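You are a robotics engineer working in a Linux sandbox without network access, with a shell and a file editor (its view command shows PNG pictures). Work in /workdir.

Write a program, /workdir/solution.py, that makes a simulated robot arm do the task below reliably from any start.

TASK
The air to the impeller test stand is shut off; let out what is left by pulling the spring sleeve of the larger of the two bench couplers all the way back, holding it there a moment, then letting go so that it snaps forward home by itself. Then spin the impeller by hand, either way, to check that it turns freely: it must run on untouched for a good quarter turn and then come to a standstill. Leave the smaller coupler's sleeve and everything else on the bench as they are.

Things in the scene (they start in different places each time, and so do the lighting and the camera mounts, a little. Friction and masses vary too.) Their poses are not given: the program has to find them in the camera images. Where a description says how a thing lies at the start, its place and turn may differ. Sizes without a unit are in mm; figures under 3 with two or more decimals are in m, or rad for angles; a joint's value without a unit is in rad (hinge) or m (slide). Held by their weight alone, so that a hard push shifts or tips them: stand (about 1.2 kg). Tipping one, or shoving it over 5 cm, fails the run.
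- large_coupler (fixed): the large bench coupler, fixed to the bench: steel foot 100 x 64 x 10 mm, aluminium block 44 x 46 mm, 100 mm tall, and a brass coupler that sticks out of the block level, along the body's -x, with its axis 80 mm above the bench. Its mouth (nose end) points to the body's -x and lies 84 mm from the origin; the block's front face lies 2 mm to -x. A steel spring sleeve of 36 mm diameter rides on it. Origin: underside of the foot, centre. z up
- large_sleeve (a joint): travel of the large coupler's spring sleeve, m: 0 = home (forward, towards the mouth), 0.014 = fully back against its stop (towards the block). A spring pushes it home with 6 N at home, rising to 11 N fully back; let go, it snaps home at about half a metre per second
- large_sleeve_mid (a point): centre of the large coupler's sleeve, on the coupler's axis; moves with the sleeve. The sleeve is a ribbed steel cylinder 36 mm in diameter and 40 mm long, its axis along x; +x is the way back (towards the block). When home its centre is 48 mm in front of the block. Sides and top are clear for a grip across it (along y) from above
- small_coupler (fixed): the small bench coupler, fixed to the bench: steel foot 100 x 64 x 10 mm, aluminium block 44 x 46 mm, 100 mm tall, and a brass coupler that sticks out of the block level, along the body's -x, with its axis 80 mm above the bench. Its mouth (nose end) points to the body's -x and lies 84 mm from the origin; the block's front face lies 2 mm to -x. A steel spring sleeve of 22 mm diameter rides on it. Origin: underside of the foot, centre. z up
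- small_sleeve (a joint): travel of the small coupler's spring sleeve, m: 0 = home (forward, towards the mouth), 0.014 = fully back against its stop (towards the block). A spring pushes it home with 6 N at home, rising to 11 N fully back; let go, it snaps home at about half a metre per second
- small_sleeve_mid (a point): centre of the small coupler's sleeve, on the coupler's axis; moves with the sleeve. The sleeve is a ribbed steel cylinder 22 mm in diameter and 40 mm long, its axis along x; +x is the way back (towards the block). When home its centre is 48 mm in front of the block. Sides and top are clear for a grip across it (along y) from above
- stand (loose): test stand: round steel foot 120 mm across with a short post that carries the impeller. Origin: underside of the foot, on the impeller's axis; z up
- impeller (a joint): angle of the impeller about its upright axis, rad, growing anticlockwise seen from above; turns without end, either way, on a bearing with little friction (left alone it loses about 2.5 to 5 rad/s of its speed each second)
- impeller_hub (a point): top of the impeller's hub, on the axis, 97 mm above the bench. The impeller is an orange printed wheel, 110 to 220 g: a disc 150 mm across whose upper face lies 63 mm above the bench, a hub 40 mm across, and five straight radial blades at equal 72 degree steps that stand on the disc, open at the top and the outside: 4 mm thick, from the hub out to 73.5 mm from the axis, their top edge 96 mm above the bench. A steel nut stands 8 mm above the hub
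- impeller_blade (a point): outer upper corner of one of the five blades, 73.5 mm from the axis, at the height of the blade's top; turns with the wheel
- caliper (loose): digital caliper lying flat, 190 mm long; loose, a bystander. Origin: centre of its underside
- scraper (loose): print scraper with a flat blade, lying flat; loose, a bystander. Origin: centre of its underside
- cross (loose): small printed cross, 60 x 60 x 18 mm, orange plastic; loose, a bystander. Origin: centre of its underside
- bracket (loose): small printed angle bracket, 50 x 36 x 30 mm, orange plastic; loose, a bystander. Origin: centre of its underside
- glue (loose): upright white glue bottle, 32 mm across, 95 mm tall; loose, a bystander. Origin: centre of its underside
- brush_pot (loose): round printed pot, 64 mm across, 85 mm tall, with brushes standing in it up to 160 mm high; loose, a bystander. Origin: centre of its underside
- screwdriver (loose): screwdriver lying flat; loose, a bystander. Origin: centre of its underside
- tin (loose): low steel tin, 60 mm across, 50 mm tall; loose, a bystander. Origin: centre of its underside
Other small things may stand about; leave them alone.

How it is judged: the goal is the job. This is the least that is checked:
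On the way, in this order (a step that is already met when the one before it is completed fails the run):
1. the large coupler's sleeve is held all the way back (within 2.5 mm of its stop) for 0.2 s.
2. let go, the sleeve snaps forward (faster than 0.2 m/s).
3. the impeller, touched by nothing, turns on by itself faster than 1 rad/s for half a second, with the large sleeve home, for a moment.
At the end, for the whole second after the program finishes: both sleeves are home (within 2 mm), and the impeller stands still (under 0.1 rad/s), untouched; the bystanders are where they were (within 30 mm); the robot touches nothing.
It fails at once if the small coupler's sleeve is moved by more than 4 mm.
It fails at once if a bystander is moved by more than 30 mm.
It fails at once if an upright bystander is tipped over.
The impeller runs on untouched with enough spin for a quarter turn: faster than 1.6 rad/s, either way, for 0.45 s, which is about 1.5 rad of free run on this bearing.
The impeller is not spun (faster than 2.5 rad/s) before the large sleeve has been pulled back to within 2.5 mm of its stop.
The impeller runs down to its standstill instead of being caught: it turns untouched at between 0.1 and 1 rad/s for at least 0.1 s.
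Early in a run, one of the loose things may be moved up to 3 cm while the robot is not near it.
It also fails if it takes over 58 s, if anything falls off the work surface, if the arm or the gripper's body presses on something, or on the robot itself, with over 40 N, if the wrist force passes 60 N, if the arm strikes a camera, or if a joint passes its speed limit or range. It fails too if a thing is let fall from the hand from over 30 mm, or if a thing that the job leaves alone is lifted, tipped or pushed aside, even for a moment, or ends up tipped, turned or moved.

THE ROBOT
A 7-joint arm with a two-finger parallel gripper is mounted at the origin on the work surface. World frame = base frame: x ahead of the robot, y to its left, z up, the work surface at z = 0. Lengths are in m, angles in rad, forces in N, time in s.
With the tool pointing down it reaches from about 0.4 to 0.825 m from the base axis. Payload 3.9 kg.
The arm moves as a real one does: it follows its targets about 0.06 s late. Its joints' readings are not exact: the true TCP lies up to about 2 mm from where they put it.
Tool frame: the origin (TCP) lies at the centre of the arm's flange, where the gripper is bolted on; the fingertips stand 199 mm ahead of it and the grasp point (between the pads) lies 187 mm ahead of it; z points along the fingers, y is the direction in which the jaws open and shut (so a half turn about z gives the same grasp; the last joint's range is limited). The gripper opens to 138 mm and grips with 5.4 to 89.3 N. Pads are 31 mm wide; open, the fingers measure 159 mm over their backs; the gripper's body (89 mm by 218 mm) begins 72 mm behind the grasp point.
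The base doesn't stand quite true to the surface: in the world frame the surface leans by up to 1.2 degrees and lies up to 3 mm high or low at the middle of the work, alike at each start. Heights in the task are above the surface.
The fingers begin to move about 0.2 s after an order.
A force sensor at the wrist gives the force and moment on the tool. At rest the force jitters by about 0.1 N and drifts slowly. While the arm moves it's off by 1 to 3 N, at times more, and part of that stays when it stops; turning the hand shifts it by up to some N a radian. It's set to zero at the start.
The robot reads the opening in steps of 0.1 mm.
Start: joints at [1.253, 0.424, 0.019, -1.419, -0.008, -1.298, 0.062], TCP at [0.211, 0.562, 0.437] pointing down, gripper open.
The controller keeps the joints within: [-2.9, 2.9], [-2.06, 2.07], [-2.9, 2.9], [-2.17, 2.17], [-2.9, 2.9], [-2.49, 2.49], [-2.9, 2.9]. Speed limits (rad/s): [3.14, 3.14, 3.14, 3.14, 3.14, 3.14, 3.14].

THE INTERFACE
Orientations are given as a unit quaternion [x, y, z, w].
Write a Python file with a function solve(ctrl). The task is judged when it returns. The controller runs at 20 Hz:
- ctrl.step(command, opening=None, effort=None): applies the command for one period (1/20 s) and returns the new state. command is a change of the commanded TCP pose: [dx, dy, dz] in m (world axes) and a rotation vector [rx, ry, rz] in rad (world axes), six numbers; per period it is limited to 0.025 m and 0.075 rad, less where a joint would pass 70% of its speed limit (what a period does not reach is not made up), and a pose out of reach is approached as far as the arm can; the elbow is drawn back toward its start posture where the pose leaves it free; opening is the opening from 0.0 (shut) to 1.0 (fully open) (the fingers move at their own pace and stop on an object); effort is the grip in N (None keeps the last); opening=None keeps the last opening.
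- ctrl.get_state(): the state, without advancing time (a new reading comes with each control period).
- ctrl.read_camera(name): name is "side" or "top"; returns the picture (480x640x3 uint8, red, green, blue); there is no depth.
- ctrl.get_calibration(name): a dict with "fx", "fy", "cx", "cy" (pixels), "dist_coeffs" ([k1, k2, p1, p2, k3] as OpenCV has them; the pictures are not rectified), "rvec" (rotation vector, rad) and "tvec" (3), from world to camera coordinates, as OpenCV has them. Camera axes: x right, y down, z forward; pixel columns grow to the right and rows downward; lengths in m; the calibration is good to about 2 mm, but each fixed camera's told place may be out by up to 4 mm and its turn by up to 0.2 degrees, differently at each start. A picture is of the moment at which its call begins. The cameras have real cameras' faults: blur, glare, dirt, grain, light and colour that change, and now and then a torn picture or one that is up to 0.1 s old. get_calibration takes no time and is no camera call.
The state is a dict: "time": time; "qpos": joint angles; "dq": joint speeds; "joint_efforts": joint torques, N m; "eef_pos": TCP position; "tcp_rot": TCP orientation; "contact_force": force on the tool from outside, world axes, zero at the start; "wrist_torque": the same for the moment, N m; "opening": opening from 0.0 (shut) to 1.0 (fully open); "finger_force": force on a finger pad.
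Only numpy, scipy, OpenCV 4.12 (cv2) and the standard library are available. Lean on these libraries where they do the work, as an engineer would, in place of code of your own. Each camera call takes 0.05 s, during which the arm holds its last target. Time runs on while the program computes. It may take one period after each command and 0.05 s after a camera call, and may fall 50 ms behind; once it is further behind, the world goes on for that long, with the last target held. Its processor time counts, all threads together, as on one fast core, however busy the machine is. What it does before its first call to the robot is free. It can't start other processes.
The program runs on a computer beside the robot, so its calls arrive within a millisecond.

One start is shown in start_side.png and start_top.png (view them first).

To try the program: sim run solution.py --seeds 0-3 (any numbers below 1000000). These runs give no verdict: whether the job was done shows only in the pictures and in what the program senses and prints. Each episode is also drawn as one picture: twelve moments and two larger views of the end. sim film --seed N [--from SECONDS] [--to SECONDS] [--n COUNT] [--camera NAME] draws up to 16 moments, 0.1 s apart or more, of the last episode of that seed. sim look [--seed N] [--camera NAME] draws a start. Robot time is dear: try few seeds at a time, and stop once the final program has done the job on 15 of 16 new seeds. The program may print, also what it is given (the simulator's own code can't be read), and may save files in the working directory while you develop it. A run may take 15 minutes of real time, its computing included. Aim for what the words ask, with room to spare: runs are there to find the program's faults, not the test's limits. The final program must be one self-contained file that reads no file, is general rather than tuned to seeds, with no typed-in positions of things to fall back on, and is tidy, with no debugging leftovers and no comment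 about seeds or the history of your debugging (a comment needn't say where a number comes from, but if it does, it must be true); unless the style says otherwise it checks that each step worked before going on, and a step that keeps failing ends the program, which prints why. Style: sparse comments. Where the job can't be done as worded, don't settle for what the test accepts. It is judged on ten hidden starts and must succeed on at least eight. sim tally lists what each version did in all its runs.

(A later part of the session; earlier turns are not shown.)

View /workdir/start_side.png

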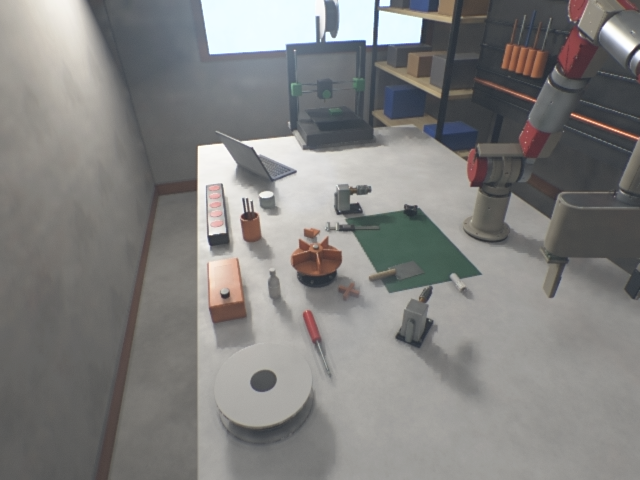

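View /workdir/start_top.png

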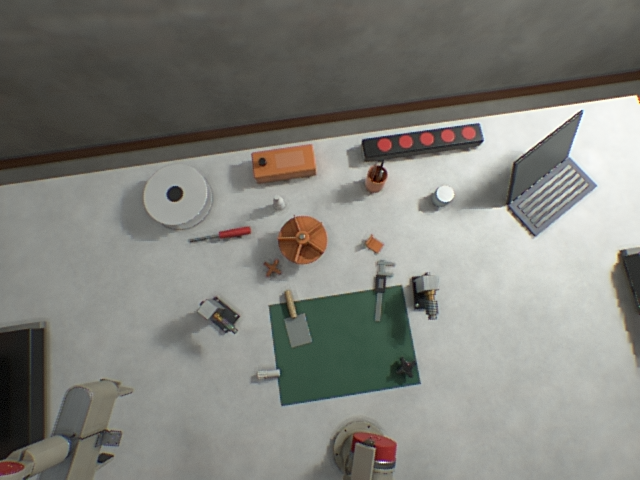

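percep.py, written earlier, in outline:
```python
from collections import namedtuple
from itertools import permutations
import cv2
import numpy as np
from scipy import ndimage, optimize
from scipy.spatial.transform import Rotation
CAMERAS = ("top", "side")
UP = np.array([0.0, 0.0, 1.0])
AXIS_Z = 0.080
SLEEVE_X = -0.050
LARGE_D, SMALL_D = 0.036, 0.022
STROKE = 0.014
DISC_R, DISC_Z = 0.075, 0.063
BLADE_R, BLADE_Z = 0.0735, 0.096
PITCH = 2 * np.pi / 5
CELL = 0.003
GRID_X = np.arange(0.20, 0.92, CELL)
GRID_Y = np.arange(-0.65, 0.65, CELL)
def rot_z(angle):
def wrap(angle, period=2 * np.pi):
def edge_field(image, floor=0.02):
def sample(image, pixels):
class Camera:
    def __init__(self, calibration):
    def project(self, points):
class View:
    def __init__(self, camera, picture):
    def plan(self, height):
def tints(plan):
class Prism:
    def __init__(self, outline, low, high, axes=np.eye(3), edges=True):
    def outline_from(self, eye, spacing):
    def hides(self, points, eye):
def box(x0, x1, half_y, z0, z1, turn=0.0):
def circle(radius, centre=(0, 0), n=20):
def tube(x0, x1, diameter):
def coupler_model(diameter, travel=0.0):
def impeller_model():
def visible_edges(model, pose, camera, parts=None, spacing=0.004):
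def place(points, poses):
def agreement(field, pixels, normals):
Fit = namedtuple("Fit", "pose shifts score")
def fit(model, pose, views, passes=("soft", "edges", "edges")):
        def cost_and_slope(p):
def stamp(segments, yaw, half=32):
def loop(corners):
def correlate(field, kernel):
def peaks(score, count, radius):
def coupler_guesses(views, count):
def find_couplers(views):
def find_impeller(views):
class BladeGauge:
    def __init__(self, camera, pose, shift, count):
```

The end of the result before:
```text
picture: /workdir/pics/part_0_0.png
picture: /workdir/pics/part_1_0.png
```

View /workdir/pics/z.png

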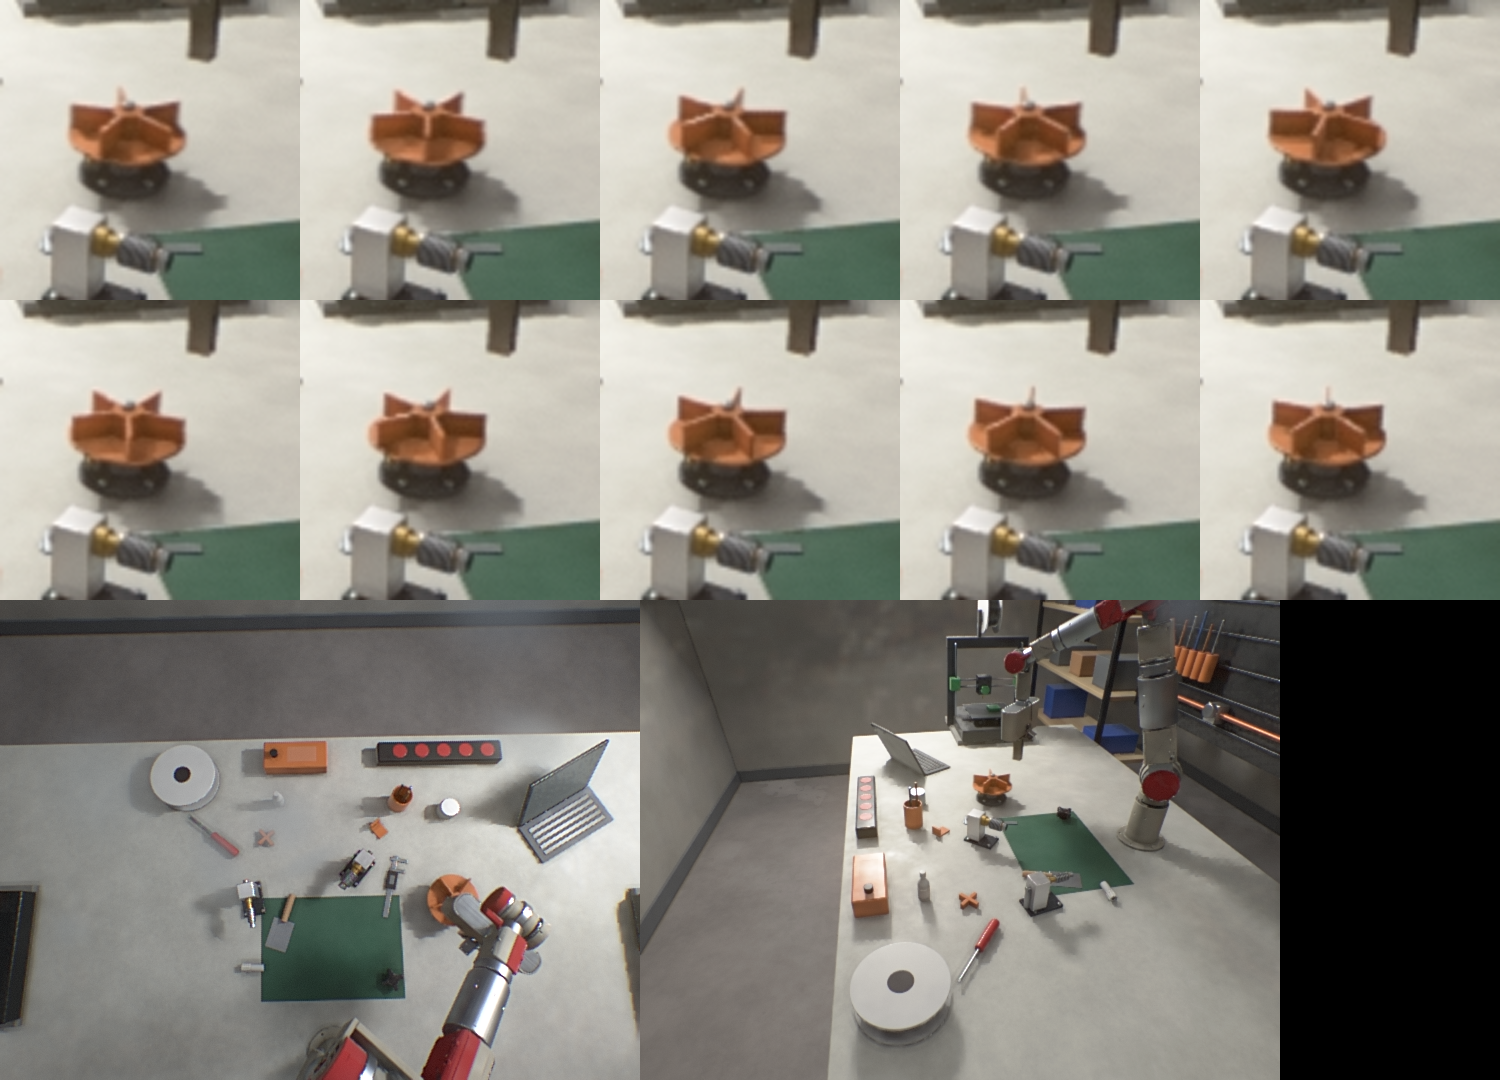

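```bash
cd /workdir; cat > pl2.py <<'E'
import pickle
from percep import *
np.set_printoptions(suppress=True,linewidth=200,precision=1)
d=pickle.load(open('exp.pkl','rb')); L=d['L'][0]; R=rot_z(L[3])
g=L[:3]+R@[SLEEVE_X,0,AXIS_Z]
for i,s in enumerate(d['log']):
    if s['tag'] in('over','up','over2') or (s['tag'] not in('flick','open') and i%3): continue
    if s['tag'] in('flick','down2'): R=np.c_[d['u'],d['e'],UP]; g=d['I'][0][:3]+UP*.012
    Q=Rotation.from_quat(s['tcp_rot']).as_matrix()
    print('%.2f %-6s'%(s['time'],s['tag']),(s['cmd']-UP*.187-g)@R*1e3,(s['eef_pos']+Q[:,2]*.187-g)@R*1e3,'tilt',Q[:,2]@R[:,:2]*1e3,'yaw %.1f'%(Q[:,0]@R[:,1]*1e3),'F',s['contact_force']@R,'M',s['wrist_torque']@R,np.round(s['qpos'],2).tolist() if i%30==0 else '')
d2=d['fr'][-2:]
V=[View(Camera(d['cal'][n]),im) for t,n,im in d2]
print(np.array(fit(impeller_model(),np.r_[d['I'][0][:3],.63],V[1:]).pose)*1e3,d['I'][0]*1e3)
E
python3 pl2.py
```

View /workdir/pics/part_0_0.png

```text
4.98 down   [ -1.   -0.  161.8] [  1.6  -0.5 163.1] tilt [ 0.9 -6.9] yaw -0.7 F [ 1.5 -0.6  0.1] M [-0. -0. -0.] 
5.13 down   [ -1.   -0.  153.2] [  1.7  -0.4 158.2] tilt [ 1.7 -6.2] yaw -0.2 F [ 1.4 -1.1 -0.5] M [-0.  -0.1 -0. ] 
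5.28 down   [ -1.   -0.  135.4] [  1.9  -0.6 145.9] tilt [ 5.  -2.1] yaw -0.6 F [ 2.2 -0.9  0.9] M [-0.  -0.1 -0. ] [0.25, 0.32, -0.36, -1.67, 0.12, -1.17, 0.57]
5.43 down   [ -1.   -0.  110.7] [  2.3  -1.2 123.1] tilt [ 6.  -4.4] yaw -1.1 F [ 1.6 -0.8  0.3] M [-0.  -0.1 -0. ] 
5.58 down   [-1.  -0.  82.2] [ 2.5 -1.4 95.6] tilt [ 6.4 -5.7] yaw -0.3 F [ 1.2 -0.9  0.6] M [-0. -0. -0.] 
5.73 down   [-1.  -0.  53.8] [ 2.6 -1.2 66.7] tilt [ 6.  -5.9] yaw -0.0 F [ 2.4 -0.5  0.8] M [-0.  -0.1 -0. ] 
5.88 down   [-1. -0. 29.] [ 2.6 -1.1 40.2] tilt [ 5.7 -6.1] yaw 0.2 F [ 2.1 -1.2  0.4] M [-0.  -0.1 -0. ] 
6.03 down   [-1.  -0.  11.2] [ 2.5 -1.  19.6] tilt [ 5.2 -6.2] yaw 0.3 F [ 1.6 -0.6 -0.2] M [-0. -0. -0.] 
6.18 down   [-1.  -0.   2.6] [ 2.  -0.8  6.5] tilt [ 2.9 -6.7] yaw 0.2 F [ 1.5 -0.9 -0.2] M [-0.  -0.1 -0. ] 
6.33 down   [-1. -0.  2.] [ 1.4 -0.1  3.1] tilt [ 0.7 -5.1] yaw -1.4 F [ 1.3 -0.7  0.3] M [-0. -0. -0.] 
6.48 down   [-1. -0.  2.] [ 1.5 -0.6  2.1] tilt [-0.3 -7.4] yaw -1.1 F [ 1.5 -0.8  0.1] M [-0.  -0.1 -0. ] 
6.63 down   [-1. -0.  2.] [ 1.3 -1.   1.1] tilt [-1.6 -9.4] yaw -0.9 F [ 1.4 -0.7  0. ] M [-0.  -0.1 -0. ] 
6.78 close  [-1.  0.  2.] [ 1.1 -1.3  0.2] tilt [ -2.8 -11. ] yaw -0.8 F [ 1.4 -0.7 -0.3] M [-0.  -0.1 -0. ] [0.13, 0.47, -0.22, -1.86, 0.12, -0.83, 0.56]
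6.93 close  [-1.  0.  2.] [ 1.3 -1.1  1. ] tilt [-1.6 -9.9] yaw -0.7 F [ 1.4 -0.6  0.2] M [-0.  -0.1 -0. ] 
7.08 close  [-1.  -0.1  2. ] [ 1.4 -3.   1.6] tilt [ -1.6 -12.8] yaw -8.0 F [ 3.  -2.9 -2.2] M [-0.6 -0.4 -0.1] 
7.23 close  [-1.  -0.4  2. ] [ 1.4 -3.   1.6] tilt [ -1.3 -11.4] yaw -6.0 F [ 3.2 -3.3 -5.3] M [-0.7 -0.5 -0.2] 
7.38 close  [-1.  -0.7  2. ] [ 1.4 -3.   1.7] tilt [ -0.9 -10.8] yaw -3.7 F [ 3.7 -3.9 -7.6] M [-0.8 -0.5 -0.2] 
7.53 close  [-1.  -1.1  2. ] [ 1.4 -3.   1.7] tilt [ -0.6 -10.1] yaw -2.5 F [ 3.9 -4.1 -9.7] M [-0.8 -0.6 -0.2] 
7.68 close  [-1.  -1.5  2. ] [ 1.4 -3.   1.8] tilt [-0.3 -9.3] yaw -1.8 F [  4.   -4.4 -11.3] M [-0.8 -0.6 -0.2] 
7.83 close  [-1. -2.  2.] [ 1.4 -3.   1.8] tilt [-0.1 -8.5] yaw -1.3 F [  4.   -4.3 -12.9] M [-0.8 -0.6 -0.3] 
7.98 close  [-1.  -2.4  2. ] [ 1.3 -3.   1.9] tilt [ 0.1 -7.3] yaw -1.5 F [  4.2  -4.5 -14.4] M [-0.8 -0.6 -0.2] 
8.13 close  [-1.  -2.8  2. ] [ 1.3 -3.   1.9] tilt [-0.1 -6.3] yaw -1.9 F [  5.1  -3.8 -16.8] M [-0.7 -0.8 -0.2] 
8.28 close  [-1.  -3.2  2. ] [ 1.3 -3.   2. ] tilt [ 0.2 -6.1] yaw -1.3 F [  5.2  -2.9 -18.5] M [-0.4 -0.8 -0.2] [0.08, 0.45, -0.16, -1.88, 0.09, -0.82, 0.59]
8.43 grip   [-1.  -3.3  2. ] [ 1.3 -3.1  2.2] tilt [ 0.3 -5.9] yaw -1.6 F [  4.9  -2.  -17.6] M [-0.2 -0.8 -0.3] 
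8.58 grip   [-1.  -3.3  2. ] [ 1.3 -3.1  2.2] tilt [ 0.4 -6. ] yaw -1.2 F [  5.   -1.1 -20. ] M [-0.1 -0.8 -0.3] 
8.73 grip   [-1.  -3.3  2. ] [ 1.3 -3.1  2.2] tilt [ 0.4 -6.1] yaw -0.9 F [  5.   -0.4 -21. ] M [ 0.1 -0.8 -0.3] 
8.88 grip   [-1.  -3.3  2. ] [ 1.3 -3.1  2.2] tilt [ 0.5 -6.1] yaw -0.8 F [  4.9   0.3 -22.1] M [ 0.2 -0.7 -0.3] 
9.03 pull   [ 0.5 -3.3  2. ] [ 1.3 -3.2  2.2] tilt [-0.7 -5.9] yaw -0.7 F [  2.4   1.2 -18.3] M [ 0.4 -0.2 -0.3] 
9.18 pull   [ 2.  -3.3  2. ] [ 1.3 -3.2  2.2] tilt [-1.2 -7. ] yaw 1.2 F [  2.2   1.3 -16.9] M [ 0.5 -0.2 -0.4] 
9.33 pull   [ 3.5 -3.3  2. ] [ 1.3 -3.2  2.2] tilt [-1.9 -8. ] yaw 3.0 F [  2.2   1.5 -17.6] M [ 0.5 -0.2 -0.5] 
9.48 pull   [ 5.  -3.3  2. ] [ 1.4 -3.2  2.2] tilt [-5.4 -8.2] yaw 2.5 F [ -1.5   2.2 -22.9] M [ 0.7  0.4 -0.4] 
9.63 pull   [ 6.5 -3.3  2. ] [ 1.4 -3.2  2.3] tilt [-9.8 -7.8] yaw 1.0 F [ -3.1   4.  -28.9] M [ 1.   0.6 -0.4] 
9.78 pull   [ 8.  -3.3  2. ] [ 1.6 -3.2  2.3] tilt [-13.2  -8.7] yaw 1.0 F [ -4.7   4.3 -27.8] M [ 1.2  0.8 -0.4] [0.05, 0.45, -0.12, -1.88, 0.07, -0.84, 0.6]
9.93 pull   [ 9.5 -3.3  2. ] [ 2.9 -3.2  2.3] tilt [-13.6  -8.8] yaw 1.0 F [ -5.2   4.3 -27.2] M [ 1.1  0.9 -0.4] 
10.08 pull   [11.  -3.3  2. ] [ 4.1 -3.2  2.3] tilt [-14.1  -8.9] yaw 1.0 F [ -5.6   4.4 -26.7] M [ 1.1  1.  -0.4] 
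10.23 pull   [12.5 -3.3  2. ] [ 5.4 -3.2  2.3] tilt [-14.6  -9.1] yaw 0.9 F [ -6.2   4.2 -26.1] M [ 1.1  1.1 -0.4] 
10.38 pull   [14.  -3.3  2. ] [ 6.7 -3.2  2.3] tilt [-15.1  -9.2] yaw 0.8 F [ -6.4   4.1 -25.6] M [ 1.1  1.2 -0.4] 
10.53 pull   [15.5 -3.3  2. ] [ 7.9 -3.2  2.3] tilt [-15.5  -9.4] yaw 0.6 F [ -6.8   4.1 -25. ] M [ 1.1  1.2 -0.4] 
10.68 pull   [17.  -3.3  2. ] [ 9.2 -3.2  2.3] tilt [-16.   -9.5] yaw 0.5 F [ -7.2   4.1 -24.3] M [ 1.1  1.3 -0.4] 
10.83 pull   [18.5 -3.3  2. ] [10.4 -3.2  2.3] tilt [-16.5  -9.7] yaw 0.2 F [ -7.8   3.7 -24. ] M [ 1.1  1.4 -0.4] 
10.98 pull   [20.  -3.3  2. ] [11.7 -3.2  2.3] tilt [-17.   -9.8] yaw 0.4 F [ -8.1   3.9 -23.5] M [ 1.   1.5 -0.4] 
11.13 pull   [21.5 -3.3  2. ] [12.9 -3.2  2.3] tilt [-17.5  -9.9] yaw 0.4 F [ -8.6   3.5 -23.1] M [ 1.   1.6 -0.4] 
11.28 pull   [23.  -3.3  2. ] [14.2 -3.2  2.3] tilt [-18.  -10.1] yaw 0.4 F [ -9.2   3.4 -22.6] M [ 1.   1.6 -0.4] [0.01, 0.46, -0.09, -1.85, 0.06, -0.86, 0.6]
11.43 hold   [24.  -3.3  2. ] [15.4 -3.3  2.3] tilt [-18.3 -10.2] yaw 0.4 F [ -9.3   3.5 -22.2] M [ 1.   1.7 -0.4] 
11.58 hold   [24.  -3.3  2. ] [15.5 -3.2  2.3] tilt [-18.7 -10.4] yaw 1.0 F [-10.1   3.2 -20.8] M [ 0.9  1.8 -0.4] 
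11.73 hold   [24.  -3.3  2. ] [15.5 -3.2  2.3] tilt [-19.1 -10.6] yaw 1.7 F [-10.3   3.2 -20. ] M [ 0.9  1.9 -0.5] 
11.88 hold   [24.  -3.3  2. ] [15.5 -3.2  2.3] tilt [-19.4 -10.9] yaw 2.2 F [-10.8   3.  -18.9] M [ 0.9  1.9 -0.5] 
12.03 open   [24.  -3.3  2. ] [15.5 -3.3  2.3] tilt [-19.7 -11.1] yaw 2.2 F [-11.    2.8 -17.8] M [ 0.9  2.  -0.5] 
12.08 open   [24.  -3.3  2. ] [15.5 -3.2  2.3] tilt [-19.7 -11.2] yaw 2.2 F [-11.2   2.8 -17.4] M [ 0.9  2.1 -0.5] 
12.13 open   [24.  -3.3  2. ] [15.5 -3.2  2.3] tilt [-19.8 -11.3] yaw 2.1 F [-11.4   2.7 -17.2] M [ 0.8  2.1 -0.5] 
12.18 open   [24.  -3.3  2. ] [15.5 -3.2  2.3] tilt [-19.9 -11.3] yaw 2.1 F [-11.5   2.7 -16.8] M [ 0.8  2.1 -0.5] 
12.23 open   [24.  -3.3  2. ] [22.1 -3.6  5.2] tilt [ -5.3 -12. ] yaw 20.8 F [ 1.7 -1.2  0.8] M [-0.1 -0.1  0. ] 
12.28 open   [24.  -3.3  2. ] [31.3 -3.   7.7] tilt [11.9 -4.4] yaw 10.4 F [6.6 2.3 1.9] M [ 0.2 -0.6 -0. ] 
12.33 open   [24.  -3.3  2. ] [32.4 -6.9  6.7] tilt [ 8.9 -6.8] yaw 1.5 F [ 1.6 -1.  -0.9] M [-0.1 -0.1 -0. ] 
12.38 open   [24.  -3.3  2. ] [ 31.3 -10.3   7.5] tilt [  4.5 -11.6] yaw -4.4 F [-0.9 -2.4 -0.3] M [-0.1  0.1 -0. ] 
12.43 open   [24.  -3.3  2. ] [32.9 -8.1  7.3] tilt [ 9.  -7.8] yaw -4.2 F [ 2.2 -2.   0.8] M [-0.2 -0.1 -0. ] 
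12.48 open   [24.  -3.3  2. ] [32.6 -4.4  7.1] tilt [11.7 -3.7] yaw -0.9 F [1.4 0.3 1.1] M [-0.  -0.1 -0. ] 
12.53 open   [24.  -3.3  2. ] [30.7 -2.9  7.5] tilt [10.2 -4.8] yaw 3.0 F [0.6 0.2 1.5] M [ 0. -0. -0.] 
12.58 open   [24.  -3.3  2. ] [28.5 -1.8  6.9] tilt [ 6.7 -6.2] yaw 5.8 F [ 1.1 -0.2 -0.9] M [-0. -0. -0.] 
12.63 open   [24.  -3.3  2. ] [27.8 -1.4  6.8] tilt [ 4.9 -6.1] yaw 5.8 F [ 0.8 -0.1  0. ] M [ 0. -0.  0.] 
12.68 open   [24.  -3.3  2. ] [28.8 -1.7  6.5] tilt [ 6.4 -5.3] yaw 3.8 F [ 1.4 -0.4  0.4] M [-0. -0. -0.] 
12.73 open   [24.  -3.3  2. ] [30.  -2.1  5.8] tilt [ 9.1 -3.5] yaw 1.6 F [ 1.6 -0.6  0. ] M [-0.  -0.1 -0. ] 
12.78 open   [24.  -3.3  2. ] [30.6 -2.9  5.1] tilt [ 9.4 -3.1] yaw -0.5 F [ 2.  -0.1 -0.1] M [ 0.  -0.1 -0. ] [-0.01, 0.46, -0.08, -1.84, 0.04, -0.84, 0.61]
14.58 down2  [-42.   57.  229.6] [-35.8  52.9 233.3] tilt [12.2 -0.2] yaw -1000.0 F [ 1.5 -1.9 -0.2] M [ 0.1  0.1 -0. ] 
14.73 down2  [-42.   57.  220.9] [-45.3  53.7 227.3] tilt [ 5.2 -4. ] yaw -999.9 F [ 1.2 -1.8  0.1] M [ 0.1  0.1 -0. ] 
14.88 down2  [-42.  57. 203.] [-47.   53.4 213.6] tilt [  3.  -10.6] yaw -999.9 F [ 1.4 -2.  -0.4] M [ 0.1  0.  -0. ] 
15.03 down2  [-42.   57.  178.3] [-39.9  52.4 190.5] tilt [ 5.8 -9.3] yaw -1000.0 F [ 3.2 -2.3  0.3] M [ 0.1  0.2 -0. ] 
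15.18 down2  [-42.   57.  150.4] [-41.7  52.8 163.1] tilt [ 4.6 -8.1] yaw -1000.0 F [-0.1 -1.1  0.1] M [ 0.1  0.  -0. ] 
15.33 down2  [-42.   57.  123.1] [-41.3  52.6 135.1] tilt [ 4.8 -7.7] yaw -1000.0 F [ 0.8 -0.9 -1. ] M [ 0.  0. -0.] 
15.48 down2  [-42.   57.  100.4] [-40.8  52.5 110.3] tilt [ 5.  -7.2] yaw -1000.0 F [ 0.9 -1.4  0.2] M [ 0.1  0.  -0. ] 
15.63 down2  [-42.   57.   85.3] [-40.8  52.7  92. ] tilt [ 5.4 -6.2] yaw -1000.0 F [ 0.6 -2.1 -0.4] M [ 0.1  0.  -0. ] 
15.78 down2  [-42.  57.  80.] [-41.   53.6  82.3] tilt [ 6.5 -3.1] yaw -1000.0 F [ 0.3 -1.6 -0.7] M [ 0.1  0.  -0. ] [-0.4, 0.42, -0.13, -1.89, 0.06, -0.84, 0.22]
15.93 down2  [-42.  57.  80.] [-41.6  53.9  81.2] tilt [ 5.9 -2.4] yaw -1000.0 F [ 0.6 -1.6  0.1] M [ 0.1  0.  -0. ] 
16.08 down2  [-42.  57.  80.] [-42.2  54.3  80.8] tilt [ 5.2 -1.4] yaw -1000.0 F [ 0.5 -1.7 -0. ] M [ 0.1  0.  -0. ] 
16.13 flick  [-38.  57.  80.] [-42.1  54.3  80.7] tilt [ 5.4 -1.4] yaw -1000.0 F [ 0.2 -1.5  0.3] M [ 0.1 -0.  -0. ] 
16.18 flick  [-29.  57.  80.] [-41.3  54.8  80.1] tilt [ 5.9 -1.2] yaw -1000.0 F [ 0.3 -2.5  0.7] M [ 0.1 -0.  -0. ] 
16.23 flick  [-15.  57.  80.] [-37.5  55.8  78.8] tilt [4.3 1.8] yaw -999.9 F [-7.4 -0.5 -0.3] M [-0.  -0.7 -0. ] 
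16.28 flick  [ 3. 57. 80.] [-22.1  55.5  77.3] tilt [7.2 4.1] yaw -999.9 F [ 0.9 -3.3 -0.7] M [ 0.1  0.  -0. ] 
16.33 flick  [21. 57. 86.] [-4.7 56.1 77. ] tilt [8.4 7.5] yaw -999.9 F [ 0.3 -1.8 -2.9] M [ 0.   0.1 -0. ] 
16.38 flick  [ 37.  57. 100.] [13.4 56.5 81.4] tilt [8.5 9.9] yaw -999.9 F [ 1.3 -4.1 -3.6] M [ 0.3 -0.  -0. ] 
16.43 flick  [ 49.  57. 118.] [32.6 60.5 92.2] tilt [ 7.5 19. ] yaw -999.8 F [ 2.6 -1.2 -4. ] M [ 0.1 -0.  -0. ] 
16.48 flick  [ 57.  57. 136.] [ 52.3  64.2 109.2] tilt [12.4 27.4] yaw -999.6 F [ 3.7 -0.2 -2.6] M [-0.1  0.3 -0. ] 
16.53 flick  [ 61.  57. 152.] [ 67.4  63.5 128.6] tilt [22.8 23.8] yaw -999.6 F [13.7 -0.   2.9] M [0.  1.4 0. ] 
16.58 flick  [ 63.  57. 164.] [ 69.9  60.4 145.3] tilt [19.2 14.9] yaw -999.8 F [ 3.7 -1.2  2.1] M [ 0.1  0.3 -0. ] 
16.63 flick  [ 63.  57. 172.] [ 67.6  58.2 157.7] tilt [11.  9.] yaw -999.9 F [ 2.7 -1.8  3.4] M [ 0.1  0.3 -0. ] 
16.68 flick  [ 63.  57. 176.] [ 64.6  58.1 165.7] tilt [8.3 9.6] yaw -999.9 F [ 2.  -0.6  2.8] M [ 0.   0.1 -0. ] 
[ 429.8 -343.3    4.8  763.7] [ 426.3 -334.2    0.8  845.1]
```

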